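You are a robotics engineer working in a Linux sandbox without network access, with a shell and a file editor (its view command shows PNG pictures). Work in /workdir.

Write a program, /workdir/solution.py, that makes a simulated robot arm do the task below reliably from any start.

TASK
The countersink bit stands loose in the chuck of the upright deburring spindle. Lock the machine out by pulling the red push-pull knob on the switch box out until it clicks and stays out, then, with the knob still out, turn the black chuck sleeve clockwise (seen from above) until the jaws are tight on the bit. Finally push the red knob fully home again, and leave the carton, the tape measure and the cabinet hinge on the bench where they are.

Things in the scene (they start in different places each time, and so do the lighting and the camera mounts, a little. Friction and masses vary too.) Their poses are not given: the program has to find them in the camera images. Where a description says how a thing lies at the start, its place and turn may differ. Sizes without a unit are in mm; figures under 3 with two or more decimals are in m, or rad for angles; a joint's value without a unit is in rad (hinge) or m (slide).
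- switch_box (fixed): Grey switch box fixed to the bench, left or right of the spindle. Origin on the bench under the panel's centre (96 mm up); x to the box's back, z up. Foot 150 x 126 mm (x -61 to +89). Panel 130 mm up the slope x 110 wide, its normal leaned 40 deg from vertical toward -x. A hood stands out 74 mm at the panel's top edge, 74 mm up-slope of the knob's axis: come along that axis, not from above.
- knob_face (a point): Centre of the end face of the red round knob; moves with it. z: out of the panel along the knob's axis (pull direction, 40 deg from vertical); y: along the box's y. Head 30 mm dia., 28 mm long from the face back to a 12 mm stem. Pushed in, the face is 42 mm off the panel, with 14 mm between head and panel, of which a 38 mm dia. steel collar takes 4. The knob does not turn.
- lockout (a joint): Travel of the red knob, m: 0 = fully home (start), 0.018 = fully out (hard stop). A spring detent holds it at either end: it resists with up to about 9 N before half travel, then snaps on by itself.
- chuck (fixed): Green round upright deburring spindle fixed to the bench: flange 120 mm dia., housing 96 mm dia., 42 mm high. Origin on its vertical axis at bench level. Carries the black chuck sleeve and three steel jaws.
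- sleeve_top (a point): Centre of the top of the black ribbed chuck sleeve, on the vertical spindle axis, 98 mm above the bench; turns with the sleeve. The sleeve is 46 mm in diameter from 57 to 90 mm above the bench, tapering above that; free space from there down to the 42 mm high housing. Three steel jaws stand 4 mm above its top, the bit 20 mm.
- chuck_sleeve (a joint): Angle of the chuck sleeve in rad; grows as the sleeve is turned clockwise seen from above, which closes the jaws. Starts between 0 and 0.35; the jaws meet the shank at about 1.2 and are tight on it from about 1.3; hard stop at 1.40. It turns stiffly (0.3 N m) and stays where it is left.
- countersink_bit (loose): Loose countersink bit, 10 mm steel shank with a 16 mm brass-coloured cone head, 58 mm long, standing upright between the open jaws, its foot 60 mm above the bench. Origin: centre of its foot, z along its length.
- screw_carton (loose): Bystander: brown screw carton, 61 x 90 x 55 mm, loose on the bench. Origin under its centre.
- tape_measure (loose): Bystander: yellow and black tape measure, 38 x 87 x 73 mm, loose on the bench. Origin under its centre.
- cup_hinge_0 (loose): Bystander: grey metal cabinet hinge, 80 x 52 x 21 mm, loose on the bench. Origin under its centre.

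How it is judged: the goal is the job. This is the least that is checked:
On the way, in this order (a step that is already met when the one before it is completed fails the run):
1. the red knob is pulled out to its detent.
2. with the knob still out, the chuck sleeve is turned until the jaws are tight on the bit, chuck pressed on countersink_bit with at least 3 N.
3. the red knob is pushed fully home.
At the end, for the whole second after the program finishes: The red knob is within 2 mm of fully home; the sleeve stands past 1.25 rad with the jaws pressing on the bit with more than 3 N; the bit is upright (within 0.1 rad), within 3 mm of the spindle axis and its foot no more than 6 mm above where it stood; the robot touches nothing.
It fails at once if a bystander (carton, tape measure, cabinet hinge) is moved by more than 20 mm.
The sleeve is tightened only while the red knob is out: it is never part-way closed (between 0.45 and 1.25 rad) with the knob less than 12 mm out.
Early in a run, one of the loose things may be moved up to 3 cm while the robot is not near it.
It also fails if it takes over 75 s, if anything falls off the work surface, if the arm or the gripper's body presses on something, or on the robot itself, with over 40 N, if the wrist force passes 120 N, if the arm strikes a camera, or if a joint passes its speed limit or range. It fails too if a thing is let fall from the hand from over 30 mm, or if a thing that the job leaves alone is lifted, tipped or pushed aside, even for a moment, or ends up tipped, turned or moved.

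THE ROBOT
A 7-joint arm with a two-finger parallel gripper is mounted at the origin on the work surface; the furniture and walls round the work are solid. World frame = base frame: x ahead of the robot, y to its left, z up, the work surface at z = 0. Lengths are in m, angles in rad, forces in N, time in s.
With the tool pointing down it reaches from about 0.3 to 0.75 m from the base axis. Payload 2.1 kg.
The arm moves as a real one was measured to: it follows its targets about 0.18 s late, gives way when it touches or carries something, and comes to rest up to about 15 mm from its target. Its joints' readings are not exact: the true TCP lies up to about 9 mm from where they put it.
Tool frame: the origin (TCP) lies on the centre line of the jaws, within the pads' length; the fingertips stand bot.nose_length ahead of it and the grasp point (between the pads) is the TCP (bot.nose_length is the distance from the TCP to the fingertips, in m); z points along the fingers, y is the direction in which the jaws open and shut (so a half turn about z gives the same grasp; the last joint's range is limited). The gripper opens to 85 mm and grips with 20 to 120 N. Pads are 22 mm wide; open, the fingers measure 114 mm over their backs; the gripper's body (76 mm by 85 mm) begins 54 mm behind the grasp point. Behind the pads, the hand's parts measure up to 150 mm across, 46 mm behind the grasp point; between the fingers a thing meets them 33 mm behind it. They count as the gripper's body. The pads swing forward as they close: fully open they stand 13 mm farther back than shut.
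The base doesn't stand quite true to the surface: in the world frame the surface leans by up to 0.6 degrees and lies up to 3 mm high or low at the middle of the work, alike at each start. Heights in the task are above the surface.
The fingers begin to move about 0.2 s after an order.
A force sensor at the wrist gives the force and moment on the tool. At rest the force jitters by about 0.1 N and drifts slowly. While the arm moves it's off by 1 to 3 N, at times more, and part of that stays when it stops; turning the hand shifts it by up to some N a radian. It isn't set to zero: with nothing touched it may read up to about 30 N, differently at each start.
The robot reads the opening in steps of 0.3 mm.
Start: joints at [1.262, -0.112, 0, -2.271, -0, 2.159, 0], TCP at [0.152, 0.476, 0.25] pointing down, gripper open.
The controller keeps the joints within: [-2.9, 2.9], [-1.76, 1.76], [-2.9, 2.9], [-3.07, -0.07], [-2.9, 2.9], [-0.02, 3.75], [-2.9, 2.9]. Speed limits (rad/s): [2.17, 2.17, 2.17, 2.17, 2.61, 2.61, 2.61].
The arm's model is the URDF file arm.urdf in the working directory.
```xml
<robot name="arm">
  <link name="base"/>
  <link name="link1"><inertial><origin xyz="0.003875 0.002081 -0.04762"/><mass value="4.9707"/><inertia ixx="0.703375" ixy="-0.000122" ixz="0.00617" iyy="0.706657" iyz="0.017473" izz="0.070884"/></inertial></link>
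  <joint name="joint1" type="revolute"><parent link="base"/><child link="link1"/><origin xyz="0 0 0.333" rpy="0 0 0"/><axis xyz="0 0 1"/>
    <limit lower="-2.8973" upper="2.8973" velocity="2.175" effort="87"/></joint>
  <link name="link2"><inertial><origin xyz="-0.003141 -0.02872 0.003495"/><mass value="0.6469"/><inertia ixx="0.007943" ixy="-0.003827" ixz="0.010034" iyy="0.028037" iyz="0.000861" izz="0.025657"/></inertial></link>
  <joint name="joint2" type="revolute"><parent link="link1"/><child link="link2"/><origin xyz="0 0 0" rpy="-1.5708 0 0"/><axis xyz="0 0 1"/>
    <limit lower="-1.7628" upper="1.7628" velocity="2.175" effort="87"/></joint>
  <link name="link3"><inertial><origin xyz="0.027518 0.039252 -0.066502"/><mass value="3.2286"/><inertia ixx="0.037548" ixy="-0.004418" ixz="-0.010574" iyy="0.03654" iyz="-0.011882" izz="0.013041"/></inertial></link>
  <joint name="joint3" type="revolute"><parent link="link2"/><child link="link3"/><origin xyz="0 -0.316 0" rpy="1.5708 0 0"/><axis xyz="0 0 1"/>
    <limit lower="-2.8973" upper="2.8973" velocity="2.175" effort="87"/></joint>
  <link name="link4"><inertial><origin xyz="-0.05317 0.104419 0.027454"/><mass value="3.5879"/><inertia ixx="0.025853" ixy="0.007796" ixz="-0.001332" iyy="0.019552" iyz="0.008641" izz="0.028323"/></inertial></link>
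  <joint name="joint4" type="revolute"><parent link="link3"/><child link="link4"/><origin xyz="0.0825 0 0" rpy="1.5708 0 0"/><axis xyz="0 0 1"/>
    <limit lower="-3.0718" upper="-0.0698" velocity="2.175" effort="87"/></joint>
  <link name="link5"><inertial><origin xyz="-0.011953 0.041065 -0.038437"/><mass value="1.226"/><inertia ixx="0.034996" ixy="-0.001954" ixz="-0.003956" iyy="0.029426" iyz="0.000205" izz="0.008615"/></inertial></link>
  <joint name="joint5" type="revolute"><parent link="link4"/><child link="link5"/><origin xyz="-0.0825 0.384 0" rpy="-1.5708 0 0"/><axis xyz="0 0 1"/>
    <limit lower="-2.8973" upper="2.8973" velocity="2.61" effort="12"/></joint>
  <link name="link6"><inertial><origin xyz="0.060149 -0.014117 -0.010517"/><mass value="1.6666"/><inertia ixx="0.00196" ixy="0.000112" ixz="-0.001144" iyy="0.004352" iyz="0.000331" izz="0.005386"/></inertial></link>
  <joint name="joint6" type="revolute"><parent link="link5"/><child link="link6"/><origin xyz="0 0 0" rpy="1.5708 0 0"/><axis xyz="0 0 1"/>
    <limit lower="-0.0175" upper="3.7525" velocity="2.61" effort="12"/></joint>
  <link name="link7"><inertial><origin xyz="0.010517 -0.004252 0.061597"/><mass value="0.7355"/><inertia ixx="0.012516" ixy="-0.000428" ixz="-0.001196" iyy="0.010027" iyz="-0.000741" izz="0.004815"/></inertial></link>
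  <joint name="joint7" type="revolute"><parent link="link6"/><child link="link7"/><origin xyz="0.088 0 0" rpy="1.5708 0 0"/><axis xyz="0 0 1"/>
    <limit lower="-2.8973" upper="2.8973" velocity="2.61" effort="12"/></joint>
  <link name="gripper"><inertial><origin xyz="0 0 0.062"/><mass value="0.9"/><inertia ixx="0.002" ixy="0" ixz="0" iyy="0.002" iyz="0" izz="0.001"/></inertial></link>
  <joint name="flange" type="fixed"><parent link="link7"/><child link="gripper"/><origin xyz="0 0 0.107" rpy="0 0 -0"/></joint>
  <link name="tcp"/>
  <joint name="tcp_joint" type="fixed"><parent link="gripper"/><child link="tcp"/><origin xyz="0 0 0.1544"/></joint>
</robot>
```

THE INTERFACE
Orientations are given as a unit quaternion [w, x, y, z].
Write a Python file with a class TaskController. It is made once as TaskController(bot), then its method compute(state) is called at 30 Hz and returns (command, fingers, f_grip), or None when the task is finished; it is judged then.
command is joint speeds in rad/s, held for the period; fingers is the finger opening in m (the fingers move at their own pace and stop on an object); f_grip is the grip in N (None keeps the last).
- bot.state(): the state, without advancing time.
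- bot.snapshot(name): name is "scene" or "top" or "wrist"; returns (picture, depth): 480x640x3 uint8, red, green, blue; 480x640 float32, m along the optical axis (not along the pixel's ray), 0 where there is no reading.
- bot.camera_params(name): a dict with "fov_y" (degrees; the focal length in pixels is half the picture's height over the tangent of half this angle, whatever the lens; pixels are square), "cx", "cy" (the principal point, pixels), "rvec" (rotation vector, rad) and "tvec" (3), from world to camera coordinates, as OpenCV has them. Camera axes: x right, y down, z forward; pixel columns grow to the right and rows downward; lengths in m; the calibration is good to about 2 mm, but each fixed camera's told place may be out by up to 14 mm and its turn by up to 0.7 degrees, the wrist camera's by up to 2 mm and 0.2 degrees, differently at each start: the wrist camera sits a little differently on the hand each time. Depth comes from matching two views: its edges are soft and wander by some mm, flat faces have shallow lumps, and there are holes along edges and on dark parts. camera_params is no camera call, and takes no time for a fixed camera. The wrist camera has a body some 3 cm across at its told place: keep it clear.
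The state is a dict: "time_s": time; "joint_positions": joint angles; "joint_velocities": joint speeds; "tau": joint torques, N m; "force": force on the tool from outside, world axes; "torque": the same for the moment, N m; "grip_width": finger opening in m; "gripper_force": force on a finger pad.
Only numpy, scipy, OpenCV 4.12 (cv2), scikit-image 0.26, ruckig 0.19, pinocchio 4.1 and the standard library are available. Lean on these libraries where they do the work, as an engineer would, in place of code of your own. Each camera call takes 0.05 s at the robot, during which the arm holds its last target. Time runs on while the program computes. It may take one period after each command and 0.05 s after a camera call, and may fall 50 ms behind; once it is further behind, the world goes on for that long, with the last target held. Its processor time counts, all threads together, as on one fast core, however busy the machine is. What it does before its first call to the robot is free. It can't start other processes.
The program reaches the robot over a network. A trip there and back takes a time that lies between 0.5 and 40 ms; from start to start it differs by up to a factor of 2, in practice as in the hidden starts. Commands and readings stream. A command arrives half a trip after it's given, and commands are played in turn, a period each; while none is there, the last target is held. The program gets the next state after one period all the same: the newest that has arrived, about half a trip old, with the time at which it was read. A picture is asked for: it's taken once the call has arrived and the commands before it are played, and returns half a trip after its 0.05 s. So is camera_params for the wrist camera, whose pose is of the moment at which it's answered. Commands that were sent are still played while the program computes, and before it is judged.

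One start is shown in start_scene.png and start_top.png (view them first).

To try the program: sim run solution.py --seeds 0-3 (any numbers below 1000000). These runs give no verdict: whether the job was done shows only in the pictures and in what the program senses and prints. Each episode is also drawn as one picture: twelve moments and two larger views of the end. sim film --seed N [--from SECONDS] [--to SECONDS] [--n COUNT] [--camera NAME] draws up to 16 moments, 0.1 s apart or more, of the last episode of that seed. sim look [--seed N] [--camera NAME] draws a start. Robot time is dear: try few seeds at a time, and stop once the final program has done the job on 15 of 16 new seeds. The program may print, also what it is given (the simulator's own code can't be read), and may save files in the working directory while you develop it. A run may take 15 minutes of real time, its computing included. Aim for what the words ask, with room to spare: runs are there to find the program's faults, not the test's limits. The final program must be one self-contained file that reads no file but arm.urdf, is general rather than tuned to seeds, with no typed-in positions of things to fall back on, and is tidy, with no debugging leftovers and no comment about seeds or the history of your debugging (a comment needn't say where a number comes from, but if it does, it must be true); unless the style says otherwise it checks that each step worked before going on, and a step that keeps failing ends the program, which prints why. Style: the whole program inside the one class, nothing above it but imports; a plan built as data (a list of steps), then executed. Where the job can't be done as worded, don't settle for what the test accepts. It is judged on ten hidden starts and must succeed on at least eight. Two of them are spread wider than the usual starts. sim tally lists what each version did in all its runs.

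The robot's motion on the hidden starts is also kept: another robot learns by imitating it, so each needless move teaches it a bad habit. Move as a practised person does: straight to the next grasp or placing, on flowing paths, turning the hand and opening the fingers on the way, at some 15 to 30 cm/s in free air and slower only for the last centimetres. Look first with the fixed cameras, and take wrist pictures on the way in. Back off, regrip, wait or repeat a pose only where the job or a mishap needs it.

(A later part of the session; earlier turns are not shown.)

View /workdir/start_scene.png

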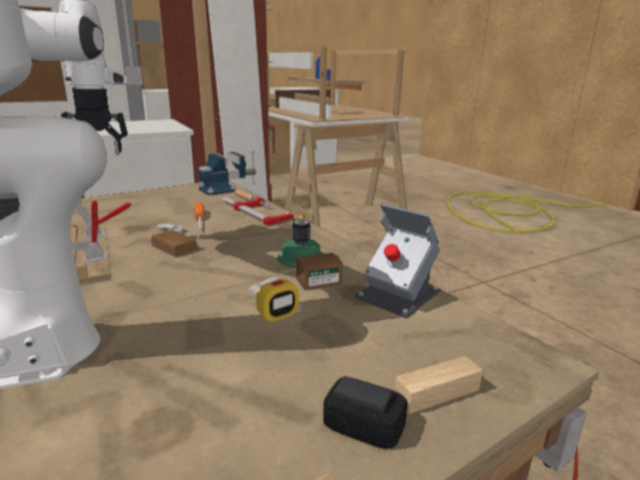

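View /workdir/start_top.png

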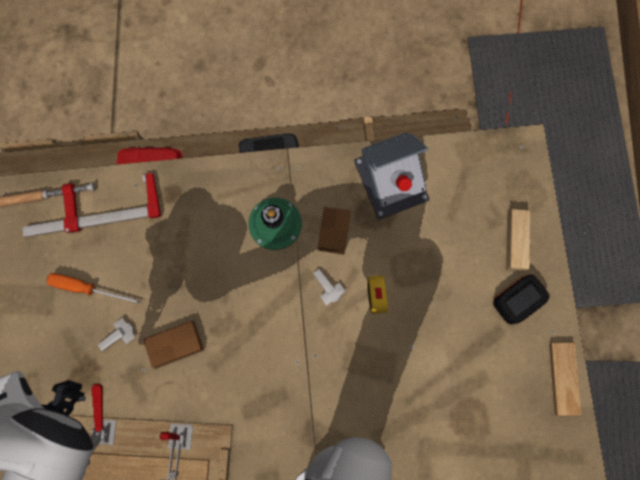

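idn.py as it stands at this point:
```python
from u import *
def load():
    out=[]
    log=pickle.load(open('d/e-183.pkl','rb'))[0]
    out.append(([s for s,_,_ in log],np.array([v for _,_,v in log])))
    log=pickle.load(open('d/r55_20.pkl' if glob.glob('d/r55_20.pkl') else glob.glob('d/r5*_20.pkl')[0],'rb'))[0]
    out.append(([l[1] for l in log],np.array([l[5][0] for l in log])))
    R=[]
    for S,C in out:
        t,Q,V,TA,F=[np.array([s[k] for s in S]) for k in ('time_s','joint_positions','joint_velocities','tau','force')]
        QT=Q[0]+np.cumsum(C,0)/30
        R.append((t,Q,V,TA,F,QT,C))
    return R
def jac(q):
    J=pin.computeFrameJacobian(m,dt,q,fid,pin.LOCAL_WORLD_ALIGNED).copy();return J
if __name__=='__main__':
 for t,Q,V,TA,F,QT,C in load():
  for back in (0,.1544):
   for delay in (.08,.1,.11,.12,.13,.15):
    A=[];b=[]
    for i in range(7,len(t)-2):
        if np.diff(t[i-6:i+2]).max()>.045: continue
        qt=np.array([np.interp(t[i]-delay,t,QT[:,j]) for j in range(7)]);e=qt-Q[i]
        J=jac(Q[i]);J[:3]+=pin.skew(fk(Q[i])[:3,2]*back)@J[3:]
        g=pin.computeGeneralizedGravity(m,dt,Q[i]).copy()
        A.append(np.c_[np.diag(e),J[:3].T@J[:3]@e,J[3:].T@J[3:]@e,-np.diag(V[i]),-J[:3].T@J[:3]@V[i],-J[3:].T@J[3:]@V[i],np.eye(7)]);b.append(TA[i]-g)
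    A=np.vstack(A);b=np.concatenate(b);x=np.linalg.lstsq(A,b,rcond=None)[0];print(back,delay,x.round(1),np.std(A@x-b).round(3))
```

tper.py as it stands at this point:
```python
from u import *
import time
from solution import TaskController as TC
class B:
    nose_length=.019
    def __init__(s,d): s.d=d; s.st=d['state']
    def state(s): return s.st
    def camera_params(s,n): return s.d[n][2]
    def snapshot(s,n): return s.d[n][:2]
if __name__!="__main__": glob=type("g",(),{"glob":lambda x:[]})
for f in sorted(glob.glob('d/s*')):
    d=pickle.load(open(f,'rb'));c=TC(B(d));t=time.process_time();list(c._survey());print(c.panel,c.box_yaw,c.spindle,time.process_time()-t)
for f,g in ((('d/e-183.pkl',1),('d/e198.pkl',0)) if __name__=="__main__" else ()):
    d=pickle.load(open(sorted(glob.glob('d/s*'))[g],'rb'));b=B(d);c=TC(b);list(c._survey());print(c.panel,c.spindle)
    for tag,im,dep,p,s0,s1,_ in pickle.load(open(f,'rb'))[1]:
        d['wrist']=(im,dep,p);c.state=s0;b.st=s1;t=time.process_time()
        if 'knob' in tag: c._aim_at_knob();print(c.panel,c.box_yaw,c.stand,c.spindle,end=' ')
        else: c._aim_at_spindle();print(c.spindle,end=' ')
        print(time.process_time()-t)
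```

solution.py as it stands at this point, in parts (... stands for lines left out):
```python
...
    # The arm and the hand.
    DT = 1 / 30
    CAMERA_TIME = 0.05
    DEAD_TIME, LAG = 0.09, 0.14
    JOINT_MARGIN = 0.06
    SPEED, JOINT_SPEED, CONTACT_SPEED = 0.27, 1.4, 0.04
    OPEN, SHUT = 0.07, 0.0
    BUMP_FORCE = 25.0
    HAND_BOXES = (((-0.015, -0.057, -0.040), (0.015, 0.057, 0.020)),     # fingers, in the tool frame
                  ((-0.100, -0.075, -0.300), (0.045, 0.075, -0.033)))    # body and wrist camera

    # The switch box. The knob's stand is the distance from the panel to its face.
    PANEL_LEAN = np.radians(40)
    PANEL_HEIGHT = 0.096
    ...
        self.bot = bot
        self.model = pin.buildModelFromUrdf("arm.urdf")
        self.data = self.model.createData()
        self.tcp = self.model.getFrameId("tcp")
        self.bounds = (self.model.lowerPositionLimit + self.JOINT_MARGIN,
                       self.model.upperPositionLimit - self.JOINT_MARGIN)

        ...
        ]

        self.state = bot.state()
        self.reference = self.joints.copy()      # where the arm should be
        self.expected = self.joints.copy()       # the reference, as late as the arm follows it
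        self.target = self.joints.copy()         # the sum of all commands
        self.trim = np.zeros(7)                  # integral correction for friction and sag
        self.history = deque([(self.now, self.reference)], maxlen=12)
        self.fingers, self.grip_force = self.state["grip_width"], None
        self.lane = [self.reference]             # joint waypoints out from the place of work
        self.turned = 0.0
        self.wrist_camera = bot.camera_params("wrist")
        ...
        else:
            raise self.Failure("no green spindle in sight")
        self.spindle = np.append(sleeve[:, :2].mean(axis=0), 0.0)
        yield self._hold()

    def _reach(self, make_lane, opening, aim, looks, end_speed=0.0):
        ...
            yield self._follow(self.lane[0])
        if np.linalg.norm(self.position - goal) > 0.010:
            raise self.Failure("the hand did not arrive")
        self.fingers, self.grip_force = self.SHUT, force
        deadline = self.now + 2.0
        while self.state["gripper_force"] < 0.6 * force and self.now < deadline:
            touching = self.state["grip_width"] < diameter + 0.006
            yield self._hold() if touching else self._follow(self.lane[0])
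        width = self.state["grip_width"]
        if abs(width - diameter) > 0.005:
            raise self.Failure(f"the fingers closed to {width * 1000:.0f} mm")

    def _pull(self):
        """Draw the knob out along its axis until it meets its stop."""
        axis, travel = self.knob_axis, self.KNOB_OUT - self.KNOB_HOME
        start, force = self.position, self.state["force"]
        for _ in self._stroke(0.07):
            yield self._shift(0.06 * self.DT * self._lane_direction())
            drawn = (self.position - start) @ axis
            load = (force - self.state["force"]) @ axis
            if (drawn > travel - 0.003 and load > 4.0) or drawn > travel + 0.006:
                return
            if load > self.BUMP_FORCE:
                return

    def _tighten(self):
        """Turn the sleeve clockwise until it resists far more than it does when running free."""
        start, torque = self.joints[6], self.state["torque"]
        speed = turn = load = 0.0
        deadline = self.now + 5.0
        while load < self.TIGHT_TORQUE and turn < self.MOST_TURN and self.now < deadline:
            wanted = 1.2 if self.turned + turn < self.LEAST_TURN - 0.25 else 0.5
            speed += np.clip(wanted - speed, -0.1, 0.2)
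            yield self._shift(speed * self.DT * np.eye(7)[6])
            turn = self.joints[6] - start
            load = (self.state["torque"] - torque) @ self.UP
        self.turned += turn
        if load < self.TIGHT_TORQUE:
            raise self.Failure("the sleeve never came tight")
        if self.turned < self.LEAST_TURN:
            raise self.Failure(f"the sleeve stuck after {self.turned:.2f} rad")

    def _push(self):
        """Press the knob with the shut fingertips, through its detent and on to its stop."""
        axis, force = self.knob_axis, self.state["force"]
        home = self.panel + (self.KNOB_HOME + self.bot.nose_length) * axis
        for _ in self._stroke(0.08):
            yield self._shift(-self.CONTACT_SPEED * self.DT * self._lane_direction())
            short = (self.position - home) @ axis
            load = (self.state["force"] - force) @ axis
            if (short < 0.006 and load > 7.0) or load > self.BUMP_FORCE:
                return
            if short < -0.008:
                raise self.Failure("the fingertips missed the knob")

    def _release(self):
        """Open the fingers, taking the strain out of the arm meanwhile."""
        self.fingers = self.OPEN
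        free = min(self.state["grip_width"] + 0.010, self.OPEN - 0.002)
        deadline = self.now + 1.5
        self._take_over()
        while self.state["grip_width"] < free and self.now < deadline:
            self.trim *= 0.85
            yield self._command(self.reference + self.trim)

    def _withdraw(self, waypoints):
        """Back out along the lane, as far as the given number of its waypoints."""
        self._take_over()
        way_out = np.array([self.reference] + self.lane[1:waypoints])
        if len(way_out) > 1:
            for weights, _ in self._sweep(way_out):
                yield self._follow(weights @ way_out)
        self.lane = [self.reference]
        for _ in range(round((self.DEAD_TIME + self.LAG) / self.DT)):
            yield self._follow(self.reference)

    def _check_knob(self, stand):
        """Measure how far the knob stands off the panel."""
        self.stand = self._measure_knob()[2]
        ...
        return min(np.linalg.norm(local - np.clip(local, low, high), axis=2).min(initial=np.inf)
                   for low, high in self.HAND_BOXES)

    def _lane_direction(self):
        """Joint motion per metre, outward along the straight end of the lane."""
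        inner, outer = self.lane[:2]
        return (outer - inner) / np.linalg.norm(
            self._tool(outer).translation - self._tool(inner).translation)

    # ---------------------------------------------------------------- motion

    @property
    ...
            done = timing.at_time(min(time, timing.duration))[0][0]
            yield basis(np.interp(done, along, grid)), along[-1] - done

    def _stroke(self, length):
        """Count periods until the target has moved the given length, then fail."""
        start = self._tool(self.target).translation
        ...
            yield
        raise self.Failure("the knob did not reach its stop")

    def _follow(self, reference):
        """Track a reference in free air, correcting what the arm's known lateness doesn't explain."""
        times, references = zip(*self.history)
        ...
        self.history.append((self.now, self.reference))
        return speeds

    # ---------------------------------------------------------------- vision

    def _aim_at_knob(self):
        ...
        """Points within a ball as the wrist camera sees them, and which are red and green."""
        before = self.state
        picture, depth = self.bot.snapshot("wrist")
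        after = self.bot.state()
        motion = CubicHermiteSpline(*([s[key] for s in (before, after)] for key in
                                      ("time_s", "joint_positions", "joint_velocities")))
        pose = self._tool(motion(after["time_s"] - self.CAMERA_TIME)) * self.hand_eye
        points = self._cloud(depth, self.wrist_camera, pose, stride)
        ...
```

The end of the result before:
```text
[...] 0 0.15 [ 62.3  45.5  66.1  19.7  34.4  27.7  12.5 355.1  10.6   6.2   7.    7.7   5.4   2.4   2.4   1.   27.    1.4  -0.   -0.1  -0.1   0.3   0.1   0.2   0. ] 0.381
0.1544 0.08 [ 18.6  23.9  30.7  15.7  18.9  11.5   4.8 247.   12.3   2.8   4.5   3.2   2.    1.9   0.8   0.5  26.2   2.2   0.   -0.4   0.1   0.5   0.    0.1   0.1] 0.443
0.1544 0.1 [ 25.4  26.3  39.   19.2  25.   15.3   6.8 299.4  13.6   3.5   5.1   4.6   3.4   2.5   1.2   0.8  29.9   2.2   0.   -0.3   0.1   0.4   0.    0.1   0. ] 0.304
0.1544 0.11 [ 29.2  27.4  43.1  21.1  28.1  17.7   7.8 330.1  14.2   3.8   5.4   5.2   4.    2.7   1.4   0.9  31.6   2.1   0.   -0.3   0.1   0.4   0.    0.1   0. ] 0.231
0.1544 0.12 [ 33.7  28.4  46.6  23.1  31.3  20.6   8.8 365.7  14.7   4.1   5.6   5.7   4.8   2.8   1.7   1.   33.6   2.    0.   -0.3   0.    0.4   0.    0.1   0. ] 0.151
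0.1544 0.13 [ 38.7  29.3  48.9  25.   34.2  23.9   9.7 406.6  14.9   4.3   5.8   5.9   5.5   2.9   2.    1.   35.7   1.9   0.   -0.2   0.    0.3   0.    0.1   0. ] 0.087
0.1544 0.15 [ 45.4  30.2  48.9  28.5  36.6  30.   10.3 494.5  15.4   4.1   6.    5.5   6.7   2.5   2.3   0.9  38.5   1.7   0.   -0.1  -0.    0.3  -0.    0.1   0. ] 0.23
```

```bash
cd /workdir; cat > idn2.py <<'E'
from idn import *
R=load()
log=pickle.load(open('d/e198.pkl','rb'))[0];S=[s for s,_,_ in log]
R.append(tuple(np.array([s[k] for s in S]) for k in ('time_s','joint_positions','joint_velocities','tau','force'))+(0,0))
for r,(t,Q,V,TA,F,QT,C) in enumerate(R):
    rows=[]
    for i in range(3,len(t)-2):
        if np.diff(t[i-1:i+2]).max()>.045 or np.linalg.norm(F[i]-F[0])>6 or (r==1 and 7.6<t[i]<9.9): continue
        a=(V[i+1]-V[i-1])/(t[i+1]-t[i-1])
        rows.append((TA[i]-pin.rnea(m,dt,Q[i],V[i],a),a,V[i],pin.computeGeneralizedGravity(m,dt,Q[i]).copy()))
    y,a,v,g=map(np.array,zip(*rows));print()
    for j in range(7):
        k=abs(v[:,j])>.03;A=np.c_[a[k,j],np.sign(v[k,j]),v[k,j],np.ones(k.sum())];x=np.linalg.lstsq(A,y[k,j],rcond=None)[0]
        print(j,x.round(2),np.std(A@x-y[k,j]).round(2),g[k,j].mean().round(1))
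E
python3 idn2.py
```

```text

0 [ 0.22  0.76  0.43 -0.03] 0.29 -0.0
1 [ 0.31  1.03  0.52 -0.98] 0.23 -20.8
2 [ 0.19  0.91 -0.32  0.17] 0.32 1.4
3 [0.18 0.98 0.23 1.29] 0.14 21.7
4 [ 0.08  0.81  0.14 -0.1 ] 0.05 0.3
5 [0.05 0.54 0.1  0.07] 0.16 2.3
6 [ 0.03  0.48  0.01 -0.01] 0.04 0.0

0 [ 0.13  0.83  0.17 -0.2 ] 0.2 -0.0
1 [ 0.11  1.22  0.3  -1.01] 0.56 -23.3
2 [ 0.14  0.8  -0.37 -0.04] 0.2 1.0
3 [0.12 0.9  0.31 1.12] 0.21 19.5
4 [0.07 0.83 0.11 0.05] 0.07 0.9
5 [0.07 0.53 0.05 0.08] 0.14 2.7
6 [0.04 0.51 0.03 0.01] 0.05 0.0

0 [ 0.13  0.77 -0.01 -0.26] 0.15 -0.0
1 [ 0.16  1.19  0.39 -0.9 ] 0.17 -21.6
2 [ 0.11  0.66  0.3  -0.12] 0.14 0.0
3 [0.17 0.87 0.32 1.13] 0.13 20.0
4 [0.07 0.77 0.17 0.07] 0.09 0.9
5 [0.07 0.55 0.08 0.05] 0.06 2.4
6 [ 0.04  0.54 -0.03  0.03] 0.07 0.0
```

```bash
cd /workdir; python3 - <<'E'
import re
s=open('solution.py').read()
def rep(a,b):
    global s
    assert a in s,a
    s=s.replace(a,b)
def between(a,b,new):
    global s
    i=s.index(a);j=s.index(b,i);s=s[:i]+new+s[j:]
rep('''    DEAD_TIME, LAG = 0.09, 0.14
''','')
rep('''    # The switch box.''','''    # How the arm answers its targets, fitted to logged torques: springs and dampers at the joints
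    # and at the flange, against friction, rotor inertia and a share of gravity left uncarried.
    DEAD_TIME = 0.125
    JOINT_STIFFNESS = np.diag([40.0, 30.0, 50.0, 25.0, 35.0, 25.0, 10.0])
    JOINT_DAMPING = np.diag([4.2, 6.4, 5.1, 5.3, 3.1, 2.1, 1.0])
    FLANGE_STIFFNESS = np.diag([400.0] * 3 + [15.0] * 3)
    FLANGE_DAMPING = np.diag([37.0] * 3 + [2.0] * 3)
    FRICTION = np.array([0.8, 1.15, 0.75, 0.92, 0.8, 0.54, 0.5])
    ROTOR_INERTIA = np.array([0.14, 0.14, 0.14, 0.14, 0.07, 0.07, 0.04])
    SAG = 0.05

    # The switch box.''')
rep('''        self.tcp = self.model.getFrameId("tcp")
''','''        self.tcp, self.flange = self.model.getFrameId("tcp"), self.model.getFrameId("gripper")
''')
between('        self.reference = self.joints.copy()      # where','        self.fingers, self.grip_force =','''        self.target = self.joints.copy()         # the sum of all commands
        self.trim = np.zeros(7)                  # integral correction of the target
        self.calm_from = self.now                # when the last picture's pause has died away
        self._take_over()
''')
between('    def _follow(self','    # ---------------------------------------------------------------- vision','''    def _follow(self, reference, free=True):
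        """The command that carries the arm along the reference.

        In free air the remaining error is integrated away; in contact the arm is left compliant.
        """
        self.reference = reference
        for stage in self.smoothing:
            stage += 0.55 * (reference - stage)
            reference = stage
        self.history.append((self.now, reference.copy()))
        times, path = map(np.array, zip(*self.history))
        speed = (path[-1] - path[-2]) / self.DT
        acceleration = (path[-1] - 2 * path[-2] + path[-3]) / self.DT ** 2
        if free and self.now > self.calm_from:
            due = np.array([np.interp(self.now - self.DEAD_TIME, times, q) for q in path.T])
            self.trim = np.clip(self.trim + 2.0 * self.DT * (due - self.joints), -0.04, 0.04)
        self.strain *= 0.75
        lead = self._lead(reference, speed, acceleration)
        target = np.clip(reference + lead + self.trim + self.strain,
                         self.model.lowerPositionLimit + 0.02, self.model.upperPositionLimit - 0.02)
        limit = 0.85 * self.model.velocityLimit
        command = np.clip((target - self.target) / self.DT, -limit, limit)
        self.target = self.target + command * self.DT
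        return command

    def _lead(self, joints, speed, acceleration):
        """How far the target must run ahead for the arm's springs to drive this motion."""
        flange = pin.computeFrameJacobian(self.model, self.data, joints, self.flange,
                                          pin.LOCAL_WORLD_ALIGNED)
        gravity = pin.computeGeneralizedGravity(self.model, self.data, joints).copy()
        torque = (pin.rnea(self.model, self.data, joints, speed, acceleration) - (1 - self.SAG) * gravity
                  + self.ROTOR_INERTIA * acceleration + self.FRICTION * np.tanh(speed / 0.04)
                  + (self.JOINT_DAMPING + flange.T @ self.FLANGE_DAMPING @ flange) @ speed)
        return np.linalg.solve(self.JOINT_STIFFNESS + flange.T @ self.FLANGE_STIFFNESS @ flange, torque)

    def _take_over(self):
        """Restart the reference where the arm is; what strain is in the target then fades."""
        self.reference = self.joints.copy()
        self.smoothing = np.tile(self.reference, (3, 1))
        self.history = deque([(self.now, self.reference)] * 2, maxlen=8)
        rest = np.zeros(7)
        self.strain = self.target - self.reference - self._lead(self.reference, rest, rest) - self.trim

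''')
rep('''        after = self.bot.state()
''','''        after = self.bot.state()
        self.calm_from = after["time_s"] + 0.4
''')
s=s.replace('yield self._hold() if touching else self._follow(self.lane[0])','yield self._follow(self.lane[0], free=not touching)')
s=s.replace('yield self._hold()','yield self._follow(self.reference)')
between('    def _pull(self','    def _check_knob','''    def _pull(self):
        """Draw the knob out along its axis until it meets its stop."""
        axis, travel = self.knob_axis, self.KNOB_OUT - self.KNOB_HOME
        start = self.position
        for command in self._stroke(self.CONTACT_SPEED, 0.05):
            yield command
            drawn = (self.position - start) @ axis
            load = (self.unloaded["force"] - self.state["force"]) @ axis
            if drawn > travel - 0.003 or load > self.BUMP_FORCE:
                return

    def _tighten(self):
        """Turn the sleeve clockwise until it resists far more than it does when running free."""
        start = self.joints[6]
        speed = turn = load = 0.0
        deadline = self.now + 5.0
        while load < self.TIGHT_TORQUE and turn < self.MOST_TURN and self.now < deadline:
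            wanted = 1.2 if self.turned + turn < self.LEAST_TURN - 0.35 else 0.45
            speed += np.clip(wanted - speed, -0.1, 0.2)
            yield self._follow(self.reference + speed * self.DT * np.eye(7)[6], free=False)
            turn = self.joints[6] - start
            load = (self.state["torque"] - self.unloaded["torque"]) @ self.UP
        self.turned += turn
        self.lane = [np.append(joints[:6], self.joints[6]) for joints in self.lane]
        if load < self.TIGHT_TORQUE:
            raise self.Failure("the sleeve never came tight")
        if self.turned < self.LEAST_TURN:
            raise self.Failure(f"the sleeve stuck after {self.turned:.2f} rad")

    def _push(self):
        """Press the knob with the shut fingertips, through its detent and on to its stop."""
        axis, force = self.knob_axis, self.state["force"]
        home = self.panel + (self.KNOB_HOME + self.bot.nose_length) * axis
        for command in self._stroke(-self.CONTACT_SPEED, 0.06):
            yield command
            short = (self.position - home) @ axis
            load = (self.state["force"] - force) @ axis
            if (short < 0.005 and load > 6.0) or load > self.BUMP_FORCE:
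                return
            if short < -0.008:
                raise self.Failure("the fingertips missed the knob")

    def _release(self):
        """Open the fingers, taking the strain out of the arm meanwhile."""
        self.fingers = self.OPEN
        loose = min(self.state["grip_width"] + 0.003, self.OPEN - 0.002)
        deadline = self.now + 1.5
        self._take_over()
        while self.state["grip_width"] < loose and self.now < deadline:
            yield self._follow(self.reference, free=False)

    def _withdraw(self, waypoints):
        """Back out along the lane as far as the given number of its waypoints, opening the hand."""
        self._take_over()
        way_out = np.array([self.reference] + self.lane[1:waypoints])
        self.lane = [self.reference]
        if len(way_out) > 1:
            for weights, remaining in self._sweep(way_out):
                if remaining < 0.06:
                    self.fingers = self.OPEN
                yield self._follow(weights @ way_out)
        for _ in range(round(2 * self.DEAD_TIME / self.DT)):
            yield self._follow(self.reference)

''')
between('    def _stroke(self','    def _follow','''    def _stroke(self, speed, length):
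        """Commands that move the reference along the straight end of the lane, up to a length."""
        inner, outer = self.lane[:2]
        outward = (outer - inner) / np.linalg.norm(
            self._tool(outer).translation - self._tool(inner).translation)
        for _ in range(round(length / abs(speed) / self.DT)):
            yield self._follow(self.reference + speed * self.DT * outward, free=False)
        raise self.Failure("the knob did not reach its stop")

''')
between('    def _lane_direction','    # ---------------------------------------------------------------- motion','')
rep('''        self.fingers, self.grip_force = self.SHUT, force
''','''        self.unloaded = self.state
        self.fingers, self.grip_force = self.SHUT, force
''')
rep('SPEED, JOINT_SPEED, CONTACT_SPEED = 0.27, 1.4, 0.04','SPEED, JOINT_SPEED, CONTACT_SPEED = 0.27, 1.3, 0.035')
open('solution.py','w').write(s)
E
cat > mock.py <<'E'
from idn import *
import sys
from solution import TaskController as TC
from tper import B
D0=pickle.load(open(sorted(glob.glob('d/s*'))[0],'rb'));fl=m.getFrameId('gripper')
class Arm:
    def __init__(s,q,rng=None):
        s.q=q.copy();s.v=np.zeros(7);s.t=0;s.T=[0];s.QT=[q.copy()];s.fr=TC.FRICTION*(rng.uniform(.75,1.25,7) if rng else 1);s.sag=rng.uniform(.03,.07) if rng else .05;s.delay=rng.uniform(.08,.115) if rng else .095
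    def run(s,dur,cmd):
        s.T.append(s.t+dur);s.QT.append(s.QT[-1]+cmd*dur);T=np.array(s.T[-9:]);QT=np.array(s.QT[-9:]);n=round(dur/.0055);h=dur/n
        for _ in range(n):
            qt=np.array([np.interp(s.t-s.delay,T,x) for x in QT.T]);J=pin.computeFrameJacobian(m,dt,s.q,fl,pin.LOCAL_WORLD_ALIGNED)
            D=TC.JOINT_DAMPING+J.T@TC.FLANGE_DAMPING@J
            tau=(TC.JOINT_STIFFNESS+J.T@TC.FLANGE_STIFFNESS@J)@(qt-s.q)+(1-s.sag)*pin.computeGeneralizedGravity(m,dt,s.q).copy();tau-=pin.nonLinearEffects(m,dt,s.q,s.v)
            M=pin.crba(m,dt,s.q);M=np.triu(M)+np.triu(M,1).T+np.diag(TC.ROTOR_INERTIA);v=s.v
            for _ in range(3): v=np.linalg.solve(M+h*D+h*np.diag(s.fr/np.maximum(abs(v),.004)),M@s.v+h*tau)
            s.v=v;s.q=s.q+h*v;s.t+=h
    def state(s): return dict(D0['state'],time_s=s.t,joint_positions=s.q.copy(),joint_velocities=s.v.copy(),grip_width=.07)
def replay():
    t,Q,V,TA,F,QT,C=load()[0];a=Arm(Q[0]);E=[]
    for i in range(len(t)-1):
        E.append(np.linalg.norm((fk(a.q)-fk(Q[i]))[:3,3]));g=t[i+1]-t[i]
        a.run(1/30,C[i])
        if g>.04:a.run(g-1/30,np.zeros(7))
    print('replay err',np.percentile(E,[50,90,100]))
def trial(i,verbose=False):
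    rng=np.random.default_rng(i);a=Arm(D0['state']['joint_positions'],rng);b=B(D0);b.st=a.state();c=TC(b)
    side=rng.choice([-1,1]);yb=side*rng.uniform(.08,.32);ys=yb-side*rng.uniform(.26,.45)
    P=np.array([rng.uniform(.44,.65),yb,.096]);yaw=rng.uniform(-.7,.7);S=np.array([rng.uniform(.42,.62),ys,0]);c.stand=.042
    c.panel=P+np.r_[rng.uniform(-.02,.02,2),0];c.box_yaw=yaw+rng.uniform(-.05,.05);c.spindle=S+rng.uniform(-.007,.007,3)
    def stall(): a.run(.085,np.zeros(7));c.calm_from=a.t+.4
    def ak(): stall();c.panel=P+rng.normal(0,.001,3);c.box_yaw=yaw+rng.normal(0,.005)
    def asp(): stall();c.spindle=S
    out=[]
    for k,(ln,aim,looks,es) in enumerate(((c._knob_lane,ak,c.plan[1].actions[0][4],0),(c._sleeve_lane,asp,c.plan[2].actions[0][4],0),(c._push_lane,None,(),c.CONTACT_SPEED))):
        L=[];t0=a.t
        def gen():
            yield from c._reach(ln,.07,aim,looks,es)
            if es:
                for _,x in zip(range(12),c._stroke(-es,.06)): yield x
            else:
                for _ in range(15): yield c._follow(c.lane[0])
        for cmd in gen():
            a.run(1/30,cmd);c.state=a.state();L.append((a.t,a.q,a.v,cmd))
        G=fk(c.lane[0]);ax=c.knob_axis if k!=1 else c.UP;e=np.array([fk(l[1])[:3,3]-G[:3,3] for l in L]);h=e@ax;lat=np.linalg.norm(np.cross(e,ax),axis=1)
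        sp=np.array([np.linalg.norm(jac(l[1])[:3]@l[2]) for l in L]);C=np.array([l[3] for l in L]);near=(h<.025)&(np.arange(len(L))>len(L)/2)
        out+=[a.t-t0,lat[near].max()*1e3,lat[-1]*1e3,h[-1]*1e3,sp.max(),abs(C).max(),abs(np.diff(C,axis=0)).max()]
        if verbose:
            for j in range(0,len(L),2): print('%.2f h%6.1f lat%6.1f v%4.0f'%(L[j][0],h[j]*1e3,lat[j]*1e3,sp[j]*1e3),C[j].round(2))
        if k==0:c.stand=.06
        c._take_over()
    return out
if __name__=='__main__':
    if len(sys.argv)>1: trial(int(sys.argv[1]),True)
    else:
        replay();from multiprocessing import Pool
        r=np.array(Pool(4).map(trial,range(24)));np.set_printoptions(precision=2,linewidth=200)
        print('T latmax latend hend vmax cmdmax dcmd')
        for p in (0,50,90,100):print(np.percentile(r,p,axis=0).reshape(3,-1).tolist() and np.percentile(r,p,axis=0))
E
export OMP_NUM_THREADS=1; python3 mock.py; python3 mock.py 1
```

```text
replay err [0.0027 0.0043 0.0126]
T latmax latend hend vmax cmdmax dcmd
[  3.07   1.71   0.55  -2.37   0.27   1.1    0.22   2.95   0.83   0.48  -3.74   0.28   1.19   0.25   2.7    1.66   0.88 -11.13   0.28   1.15   0.44]
[ 4.74  5.04  2.56  0.09  0.28  1.41  0.57  3.67  3.69  1.22 -0.99  0.29  1.39  0.52  3.35  4.76  1.79 -7.77  0.29  1.53  0.91]
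[  5.43  10.32   4.5    1.52   0.29   1.78   0.97   4.13   4.99   2.47   0.68   0.3    1.49   0.85   3.72 185.38   3.28  -6.26   0.29   1.84   1.12]
[  5.5  369.9    6.98   2.59   0.29   1.85   1.16   4.25   7.28   3.08   1.2    0.3    1.7    1.04   3.93 203.17   5.35  -5.29   0.3    1.85   1.25]
0.03 h 104.8 lat 820.3 v   3 [-0.01 -0.05  0.    0.03  0.01 -0.04 -0.01]
0.10 h 104.7 lat 820.2 v   3 [-0.13 -0.03  0.03  0.03  0.04 -0.03 -0.13]
0.17 h 104.6 lat 820.2 v   2 [-0.29 -0.03  0.05  0.03  0.09 -0.04 -0.33]
0.23 h 104.5 lat 820.0 v   4 [-0.31 -0.03  0.02  0.04  0.1  -0.06 -0.27]
0.30 h 104.0 lat 819.4 v  32 [-0.39 -0.03  0.03  0.04  0.1  -0.06 -0.24]
0.37 h 102.3 lat 817.2 v  78 [-0.48 -0.03  0.04  0.04  0.09 -0.06 -0.28]
0.43 h  98.9 lat 812.9 v 133 [-0.56 -0.04  0.05  0.04  0.09 -0.06 -0.32]
0.50 h  94.0 lat 806.3 v 182 [-0.6  -0.04  0.05  0.03  0.09 -0.05 -0.34]
0.57 h  87.9 lat 798.0 v 225 [-0.59 -0.03  0.06  0.03  0.08 -0.04 -0.33]
0.63 h  81.1 lat 788.1 v 260 [-0.57 -0.03  0.05  0.03  0.07 -0.03 -0.32]
0.70 h  73.9 lat 777.0 v 279 [-0.57 -0.03  0.04  0.03  0.06 -0.03 -0.33]
0.77 h  66.8 lat 765.2 v 282 [-0.6  -0.03  0.03  0.03  0.07 -0.04 -0.36]
0.83 h  60.4 lat 753.1 v 276 [-0.57 -0.03  0.03  0.03  0.06 -0.03 -0.33]
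0.90 h  54.6 lat 740.8 v 273 [-0.56 -0.03  0.03  0.02  0.06 -0.03 -0.33]
0.97 h  49.3 lat 728.1 v 269 [-0.6  -0.03  0.03  0.02  0.06 -0.03 -0.35]
1.03 h  44.5 lat 715.4 v 266 [-0.57 -0.02  0.03  0.02  0.06 -0.03 -0.33]
1.10 h  40.0 lat 702.4 v 267 [-0.56 -0.02  0.03  0.02  0.06 -0.02 -0.33]
1.17 h  35.8 lat 689.1 v 267 [-0.6  -0.02  0.02  0.02  0.06 -0.02 -0.35]
1.23 h  31.9 lat 675.5 v 267 [-0.57 -0.02  0.03  0.02  0.06 -0.02 -0.33]
1.30 h  28.3 lat 661.7 v 270 [-0.58 -0.01  0.02  0.02  0.06 -0.02 -0.35]
1.37 h  24.8 lat 647.6 v 270 [-0.59 -0.01  0.02  0.02  0.06 -0.01 -0.35]
1.43 h  21.7 lat 633.3 v 270 [-0.56 -0.01  0.03  0.02  0.06 -0.01 -0.33]
1.50 h  18.9 lat 618.8 v 272 [-0.61 -0.01  0.02  0.02  0.07 -0.01 -0.37]
1.57 h  16.3 lat 604.1 v 271 [-0.57 -0.01  0.03  0.02  0.06 -0.01 -0.34]
1.63 h  14.1 lat 589.3 v 271 [-0.56 -0.01  0.03  0.02  0.06 -0.   -0.33]
1.70 h  12.3 lat 574.2 v 272 [-0.59 -0.01  0.02  0.02  0.07 -0.   -0.35]
1.77 h  10.8 lat 559.2 v 270 [-0.56 -0.01  0.03  0.01  0.06  0.   -0.33]
1.83 h   9.8 lat 543.9 v 271 [-0.6  -0.01  0.02  0.02  0.07 -0.   -0.37]
1.90 h   9.0 lat 528.6 v 270 [-0.57 -0.01  0.03  0.01  0.07  0.01 -0.34]
1.97 h   8.7 lat 513.2 v 271 [-0.59 -0.01  0.02  0.01  0.07  0.01 -0.36]
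2.03 h   8.8 lat 497.7 v 270 [-0.57 -0.01  0.03  0.01  0.07  0.01 -0.34]
2.10 h   9.3 lat 482.1 v 270 [-0.57 -0.    0.02  0.01  0.07  0.01 -0.35]
2.17 h  10.2 lat 466.4 v 270 [-0.57 -0.    0.03  0.01  0.07  0.02 -0.35]
2.23 h  11.4 lat 450.7 v 270 [-0.57 -0.    0.02  0.    0.07  0.02 -0.35]
2.30 h  13.1 lat 434.9 v 270 [-0.57 -0.    0.03  0.    0.07  0.03 -0.35]
2.37 h  15.1 lat 419.0 v 269 [-0.58  0.    0.02  0.    0.07  0.03 -0.36]
2.43 h  17.5 lat 403.1 v 270 [-0.56  0.    0.03 -0.    0.07  0.04 -0.34]
2.50 h  20.2 lat 387.2 v 269 [-0.6   0.    0.02 -0.    0.08  0.04 -0.37]
2.57 h  23.3 lat 371.2 v 269 [-0.55  0.    0.03 -0.01  0.07  0.05 -0.33]
2.63 h  26.8 lat 355.3 v 269 [-0.58  0.01  0.03 -0.01  0.08  0.06 -0.36]
2.70 h  30.6 lat 339.4 v 269 [-0.57  0.01  0.03 -0.01  0.08  0.06 -0.36]
2.77 h  34.8 lat 323.5 v 269 [-0.55  0.01  0.03 -0.02  0.07  0.07 -0.34]
2.83 h  39.4 lat 307.6 v 268 [-0.58  0.02  0.03 -0.02  0.08  0.08 -0.36]
2.90 h  44.3 lat 291.9 v 268 [-0.59  0.03  0.02 -0.03  0.08  0.09 -0.38]
2.97 h  49.6 lat 276.1 v 268 [-0.56  0.03  0.03 -0.03  0.08  0.1  -0.35]
3.03 h  55.0 lat 260.6 v 269 [-0.54  0.03  0.03 -0.04  0.08  0.11 -0.35]
3.10 h  60.8 lat 245.1 v 269 [-0.55  0.04  0.03 -0.05  0.09  0.12 -0.36]
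3.17 h  66.8 lat 229.8 v 269 [-0.55  0.05  0.03 -0.05  0.09  0.13 -0.36]
3.23 h  73.0 lat 214.5 v 270 [-0.55  0.06  0.03 -0.06  0.1   0.15 -0.36]
3.30 h  79.5 lat 199.3 v 270 [-0.54  0.07  0.03 -0.07  0.1   0.16 -0.37]
3.37 h  85.8 lat 183.9 v 270 [-0.56  0.09  0.03 -0.09  0.11  0.19 -0.39]
3.43 h  91.7 lat 168.0 v 271 [-0.55  0.11  0.03 -0.1   0.12  0.21 -0.4 ]
3.50 h  97.0 lat 151.7 v 272 [-0.54  0.13  0.03 -0.11  0.14  0.25 -0.41]
3.57 h 101.9 lat 135.0 v 274 [-0.53  0.16  0.03 -0.14  0.16  0.3  -0.43]
3.63 h 106.2 lat 117.9 v 276 [-0.5   0.21  0.03 -0.18  0.21  0.39 -0.47]
3.70 h 109.8 lat 100.6 v 277 [-0.44  0.29  0.04 -0.24  0.29  0.53 -0.51]
3.77 h 112.6 lat  83.1 v 277 [-0.36  0.36  0.03 -0.28  0.43  0.66 -0.6 ]
3.83 h 113.8 lat  65.5 v 276 [-0.34  0.4   0.03 -0.26  0.67  0.72 -0.79]
3.98 h 107.1 lat  26.8 v 262 [-0.17  0.31  0.22 -0.49  1.13  0.97 -0.92]
4.05 h 102.1 lat  13.8 v 196 [ 0.14  0.22  0.15 -0.22  1.38  0.69 -0.94]
4.12 h  95.3 lat   8.2 v 157 [ 0.12  0.22  0.04 -0.04  1.21  0.4  -0.9 ]
4.18 h  84.7 lat   6.8 v 179 [ 0.26  0.32 -0.12 -0.    1.07  0.36 -0.87]
4.25 h  72.5 lat   5.0 v 185 [ 0.03  0.35  0.06  0.03  0.94  0.31 -0.81]
4.32 h  61.2 lat   4.0 v 166 [ 0.05  0.39  0.08  0.11  0.83  0.28 -0.68]
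4.47 h  40.5 lat   4.3 v 112 [ 0.02  0.58  0.08  0.38  0.7   0.16 -0.66]
4.54 h  34.6 lat   2.0 v  86 [ 0.05  0.32  0.09  0.15  0.5   0.19 -0.45]
4.60 h  29.7 lat   1.1 v  80 [ 0.04  0.14  0.07  0.04  0.28  0.14 -0.24]
4.67 h  24.3 lat   1.9 v  87 [ 0.03  0.09  0.05  0.02  0.16  0.11 -0.13]
4.74 h  18.5 lat   2.4 v  89 [ 0.01  0.06  0.03 -0.    0.08  0.07 -0.07]
4.80 h  12.8 lat   2.9 v  81 [-0.    0.    0.01 -0.03  0.03  0.03 -0.03]
4.87 h   7.9 lat   3.2 v  66 [ 0.   -0.06 -0.02 -0.05 -0.05 -0.05  0.05]
4.94 h   4.2 lat   3.6 v  46 [ 0.   -0.07 -0.04 -0.06 -0.16 -0.12  0.16]
5.00 h   2.1 lat   4.1 v  24 [ 0.03 -0.07 -0.02 -0.05 -0.12 -0.07  0.16]
5.07 h   1.3 lat   4.5 v   3 [ 0.02 -0.03 -0.01 -0.01 -0.05 -0.02  0.08]
5.14 h   1.3 lat   4.4 v   2 [ 0.02 -0.   -0.01  0.01 -0.02 -0.01  0.03]
5.20 h   1.2 lat   4.3 v   3 [ 0.02  0.   -0.01  0.01 -0.   -0.01  0.01]
5.27 h   1.1 lat   4.1 v   3 [ 0.02  0.   -0.01  0.02 -0.   -0.01  0.01]
5.34 h   1.0 lat   3.9 v   3 [ 0.02  0.   -0.01  0.02 -0.   -0.01  0.  ]
5.40 h   0.9 lat   3.7 v   4 [ 0.02  0.   -0.01  0.02  0.   -0.01  0.  ]
5.44 h  29.6 lat 372.0 v   5 [-0.06 -0.03  0.03 -0.06 -0.01  0.02 -0.01]
5.50 h  29.7 lat 371.7 v   6 [-0.05 -0.25 -0.03 -0.16 -0.12 -0.14  0.1 ]
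5.57 h  29.7 lat 371.5 v   3 [-0.06 -0.49 -0.11 -0.27 -0.34 -0.31  0.34]
5.64 h  29.8 lat 371.5 v   3 [-0.06 -0.5  -0.12 -0.24 -0.35 -0.27  0.34]
5.70 h  30.5 lat 372.0 v  24 [-0.07 -0.55 -0.12 -0.2  -0.61 -0.33  0.5 ]
5.77 h  33.0 lat 373.3 v  67 [-0.05 -0.46 -0.11 -0.09 -1.01 -0.35  0.86]
5.84 h  38.3 lat 375.6 v 119 [-0.05 -0.3  -0.07  0.03 -1.22 -0.34  1.02]
5.90 h  46.5 lat 378.6 v 163 [-0.11 -0.32 -0.04  0.09 -1.34 -0.44  1.1 ]
5.97 h  56.4 lat 381.7 v 186 [-0.16 -0.33 -0.01  0.23 -1.35 -0.61  1.09]
6.04 h  67.1 lat 384.9 v 196 [-0.08 -0.43  0.02  0.25 -1.33 -0.74  1.11]
6.10 h  77.9 lat 388.1 v 204 [ 0.24 -0.61 -0.01  0.26 -1.32 -0.91  1.21]
6.17 h  88.9 lat 391.0 v 214 [ 0.63 -0.24 -0.16  0.38 -0.91 -0.78  0.85]
6.24 h 101.4 lat 392.2 v 230 [ 0.48 -0.07 -0.1   0.34 -0.48 -0.6   0.42]
6.30 h 116.4 lat 389.8 v 253 [ 0.53 -0.15 -0.1   0.25 -0.32 -0.51  0.34]
6.37 h 132.2 lat 382.4 v 274 [ 0.58 -0.16 -0.09  0.19 -0.24 -0.42  0.32]
6.44 h 146.7 lat 370.7 v 287 [ 0.62 -0.12 -0.09  0.15 -0.2  -0.33  0.3 ]
6.50 h 158.8 lat 356.3 v 289 [ 0.65 -0.07 -0.09  0.11 -0.18 -0.24  0.29]
6.57 h 168.1 lat 340.3 v 285 [ 0.66 -0.03 -0.09  0.07 -0.16 -0.16  0.28]
6.64 h 174.9 lat 323.7 v 279 [ 0.66  0.   -0.09  0.02 -0.16 -0.08  0.27]
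6.70 h 179.4 lat 306.6 v 274 [ 0.66  0.04 -0.08 -0.03 -0.16  0.    0.27]
6.77 h 181.7 lat 289.3 v 271 [ 0.67  0.08 -0.08 -0.11 -0.15  0.13  0.26]
6.84 h 182.1 lat 272.1 v 269 [ 0.66  0.11 -0.07 -0.15 -0.15  0.34  0.26]
6.90 h 181.5 lat 254.7 v 268 [ 0.66  0.1  -0.07 -0.13 -0.15  0.29  0.26]
6.97 h 180.7 lat 237.6 v 267 [ 0.64  0.09 -0.07 -0.1  -0.15  0.16  0.26]
7.04 h 178.5 lat 220.2 v 269 [ 0.64  0.1  -0.07 -0.11 -0.15  0.15  0.26]
7.10 h 175.1 lat 203.1 v 269 [ 0.63  0.1  -0.07 -0.12 -0.15  0.17  0.26]
7.17 h 170.3 lat 186.1 v 271 [ 0.63  0.11 -0.07 -0.13 -0.15  0.19  0.25]
7.24 h 164.7 lat 169.2 v 273 [ 0.62  0.12 -0.07 -0.13 -0.15  0.2   0.25]
7.30 h 158.3 lat 152.3 v 274 [ 0.61  0.12 -0.07 -0.14 -0.14  0.21  0.24]
7.37 h 151.6 lat 135.4 v 275 [ 0.61  0.13 -0.07 -0.15 -0.14  0.23  0.24]
7.44 h 144.6 lat 118.6 v 274 [ 0.6   0.14 -0.07 -0.15 -0.14  0.24  0.24]
7.50 h 137.4 lat 101.9 v 274 [ 0.59  0.16 -0.07 -0.16 -0.14  0.26  0.23]
7.57 h 130.1 lat  85.3 v 273 [ 0.58  0.19 -0.06 -0.16 -0.14  0.29  0.23]
7.64 h 122.6 lat  68.8 v 271 [ 0.54  0.24 -0.06 -0.17 -0.13  0.35  0.21]
7.70 h 114.8 lat  52.6 v 270 [ 0.43  0.33 -0.06 -0.17 -0.11  0.43  0.15]
7.77 h 106.3 lat  36.7 v 269 [ 0.14  0.49 -0.04 -0.14 -0.05  0.56  0.03]
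7.92 h  82.6 lat   7.3 v 232 [-0.13  0.62  0.04  0.02  0.04  0.57 -0.03]
7.99 h  70.5 lat   4.6 v 180 [ 0.02  0.38  0.11 -0.02  0.12  0.46  0.05]
8.05 h  60.3 lat   5.5 v 144 [ 0.02  0.26  0.08 -0.07  0.1   0.39 -0.02]
8.12 h  51.0 lat   4.4 v 141 [-0.03  0.23  0.06 -0.06  0.04  0.33 -0.04]
8.19 h  41.9 lat   2.6 v 139 [-0.02  0.21  0.03 -0.04  0.02  0.28 -0.04]
8.26 h  33.0 lat   1.1 v 133 [-0.01  0.18  0.01 -0.03  0.01  0.22 -0.03]
8.32 h  24.6 lat   0.1 v 122 [-0.02  0.12  0.01 -0.03  0.01  0.16 -0.02]
8.39 h  17.0 lat   0.6 v 107 [-0.01  0.07  0.01 -0.02  0.01  0.1  -0.02]
8.46 h  10.6 lat   0.9 v  88 [-0.01  0.03  0.01 -0.01  0.01  0.05 -0.01]
8.52 h   5.5 lat   1.1 v  66 [-0.01 -0.03  0.01 -0.    0.01 -0.02 -0.01]
8.59 h   1.9 lat   1.3 v  43 [-0.01 -0.03  0.01 -0.    0.   -0.08  0.  ]
8.66 h  -0.1 lat   1.2 v  20 [-0.01 -0.05  0.01 -0.02  0.   -0.08 -0.  ]
8.72 h  -0.7 lat   1.1 v   2 [-0.01 -0.03  0.01 -0.02  0.   -0.03  0.  ]
8.79 h  -0.8 lat   1.1 v   2 [-0.01 -0.01  0.01 -0.01  0.   -0.01  0.  ]
8.86 h  -0.8 lat   1.1 v   2 [-0.01 -0.01  0.01 -0.01  0.    0.    0.  ]
8.92 h  -0.9 lat   1.1 v   2 [-0.01 -0.01  0.01 -0.01  0.    0.    0.  ]
8.99 h  -1.0 lat   1.1 v   2 [-0.01 -0.01  0.01 -0.01  0.    0.    0.  ]
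9.06 h  -1.0 lat   1.0 v   1 [-0.01 -0.01  0.   -0.01  0.    0.    0.  ]
9.09 h-162.9 lat 355.5 v   1 [ 0.03  0.02 -0.02  0.02 -0.01 -0.02 -0.01]
9.16 h-162.9 lat 355.5 v   1 [ 0.01 -0.19 -0.   -0.03 -0.   -0.19 -0.  ]
9.22 h-162.9 lat 355.5 v   1 [-0.02 -0.4   0.01 -0.06  0.01 -0.36 -0.  ]
9.29 h-162.9 lat 355.6 v   2 [-0.03 -0.38  0.03  0.    0.01 -0.34 -0.  ]
9.36 h-162.4 lat 355.7 v  23 [-0.04 -0.43  0.03  0.05  0.01 -0.44  0.  ]
9.42 h-160.0 lat 356.2 v  64 [-0.03 -0.5   0.02  0.1   0.01 -0.56  0.  ]
9.49 h-155.1 lat 357.2 v 115 [ 0.   -0.52 -0.    0.17  0.   -0.67 -0.  ]
9.56 h-147.3 lat 358.8 v 169 [ 0.02 -0.45 -0.03  0.26 -0.   -0.72 -0.01]
9.62 h-136.9 lat 361.2 v 223 [-0.73 -0.15  0.11  0.31  0.29 -0.53 -0.73]
9.69 h-124.2 lat 364.5 v 266 [-0.69  0.01  0.12  0.22  0.22 -0.28 -0.31]
9.76 h-110.1 lat 366.5 v 280 [-0.57 -0.18  0.13  0.14  0.16 -0.29 -0.16]
9.82 h -96.5 lat 363.5 v 276 [-0.57 -0.22  0.11  0.11  0.15 -0.27 -0.19]
9.89 h -84.8 lat 354.8 v 281 [-0.61 -0.2   0.08  0.1   0.14 -0.24 -0.24]
9.96 h -74.9 lat 342.2 v 287 [-0.62 -0.16  0.07  0.1   0.14 -0.2  -0.27]
10.02 h -66.2 lat 327.7 v 287 [-0.62 -0.13  0.06  0.09  0.14 -0.18 -0.28]
10.09 h -58.1 lat 312.8 v 281 [-0.63 -0.12  0.06  0.09  0.14 -0.17 -0.28]
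10.16 h -50.1 lat 297.9 v 275 [-0.63 -0.11  0.06  0.08  0.14 -0.16 -0.28]
10.22 h -42.1 lat 283.4 v 270 [-0.63 -0.11  0.06  0.08  0.14 -0.15 -0.28]
10.29 h -33.9 lat 269.1 v 267 [-0.64 -0.11  0.06  0.07  0.14 -0.14 -0.28]
10.36 h -25.3 lat 255.1 v 266 [-0.64 -0.11  0.07  0.06  0.14 -0.13 -0.29]
10.42 h -16.4 lat 241.3 v 267 [-0.65 -0.11  0.07  0.05  0.15 -0.12 -0.29]
10.49 h  -7.1 lat 227.5 v 268 [-0.65 -0.1   0.07  0.05  0.15 -0.11 -0.29]
10.56 h   2.5 lat 213.7 v 269 [-0.66 -0.1   0.07  0.03  0.15 -0.09 -0.3 ]
10.62 h  12.4 lat 200.0 v 271 [-0.66 -0.09  0.08  0.02  0.15 -0.07 -0.3 ]
10.69 h  22.6 lat 186.1 v 271 [-0.67 -0.09  0.08 -0.01  0.16 -0.04 -0.31]
10.76 h  32.8 lat 172.2 v 271 [-0.67 -0.08  0.08 -0.05  0.16  0.02 -0.31]
10.82 h  43.0 lat 158.1 v 272 [-0.67 -0.07  0.08 -0.11  0.17  0.12 -0.32]
10.89 h  53.1 lat 143.8 v 271 [-0.67 -0.05  0.09 -0.18  0.19  0.3  -0.34]
10.96 h  63.0 lat 129.3 v 271 [-0.67  0.02  0.09 -0.16  0.21  0.31 -0.36]
11.02 h  72.5 lat 114.6 v 270 [-0.67  0.14  0.08 -0.08  0.24  0.24 -0.39]
11.09 h  81.5 lat  99.6 v 269 [-0.66  0.28  0.08 -0.07  0.3   0.32 -0.45]
11.16 h  89.9 lat  84.1 v 270 [-0.62  0.29  0.07 -0.18  0.43  0.47 -0.55]
11.22 h  97.5 lat  68.2 v 269 [-0.5   0.44  0.03 -0.31  0.78  0.77 -0.8 ]
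11.29 h 103.2 lat  51.5 v 266 [ 0.11  0.6  -0.08 -0.31  1.37  1.03 -1.06]
11.36 h 105.5 lat  34.3 v 259 [ 0.42  0.21 -0.23 -0.17  1.28  0.6  -0.92]
11.42 h 101.4 lat  18.4 v 243 [ 0.51  0.23 -0.35 -0.12  1.13  0.47 -0.87]
11.49 h  90.3 lat   7.6 v 234 [ 0.11  0.29 -0.09 -0.07  1.01  0.35 -0.87]
11.56 h  76.0 lat   2.6 v 225 [ 0.11  0.34 -0.02 -0.02  0.88  0.33 -0.74]
11.62 h  61.8 lat   1.1 v 204 [ 0.11  0.38  0.05  0.04  0.76  0.32 -0.59]
11.69 h  49.1 lat   0.5 v 177 [ 0.07  0.4   0.13  0.13  0.61  0.28 -0.43]
11.76 h  38.1 lat   0.3 v 156 [ 0.03  0.27  0.12  0.16  0.37  0.17 -0.23]
11.82 h  28.2 lat   0.5 v 141 [ 0.03  0.17  0.07  0.08  0.21  0.14 -0.13]
11.89 h  19.5 lat   0.7 v 123 [ 0.02  0.09  0.05  0.02  0.11  0.1  -0.07]
11.96 h  12.1 lat   1.7 v 101 [ 0.    0.04  0.03 -0.    0.04  0.06 -0.03]
12.02 h   6.4 lat   2.6 v  75 [-0.04 -0.14 -0.   -0.08 -0.03 -0.04  0.04]
12.09 h   2.4 lat   2.9 v  49 [0.04 0.18 0.04 0.06 0.02 0.11 0.05]
12.16 h   0.0 lat   2.9 v  24 [0.03 0.11 0.03 0.04 0.04 0.08 0.01]
12.22 h  -1.3 lat   2.9 v  18 [ 0.03  0.09  0.03  0.03  0.05  0.07 -0.02]
12.29 h  -2.6 lat   3.0 v  22 [ 0.03  0.08  0.03  0.02  0.06  0.07 -0.02]
12.36 h  -4.3 lat   3.1 v  28 [ 0.03  0.08  0.03  0.02  0.06  0.07 -0.02]
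12.42 h  -6.4 lat   3.4 v  34 [ 0.03  0.08  0.03  0.02  0.06  0.07 -0.02]
```

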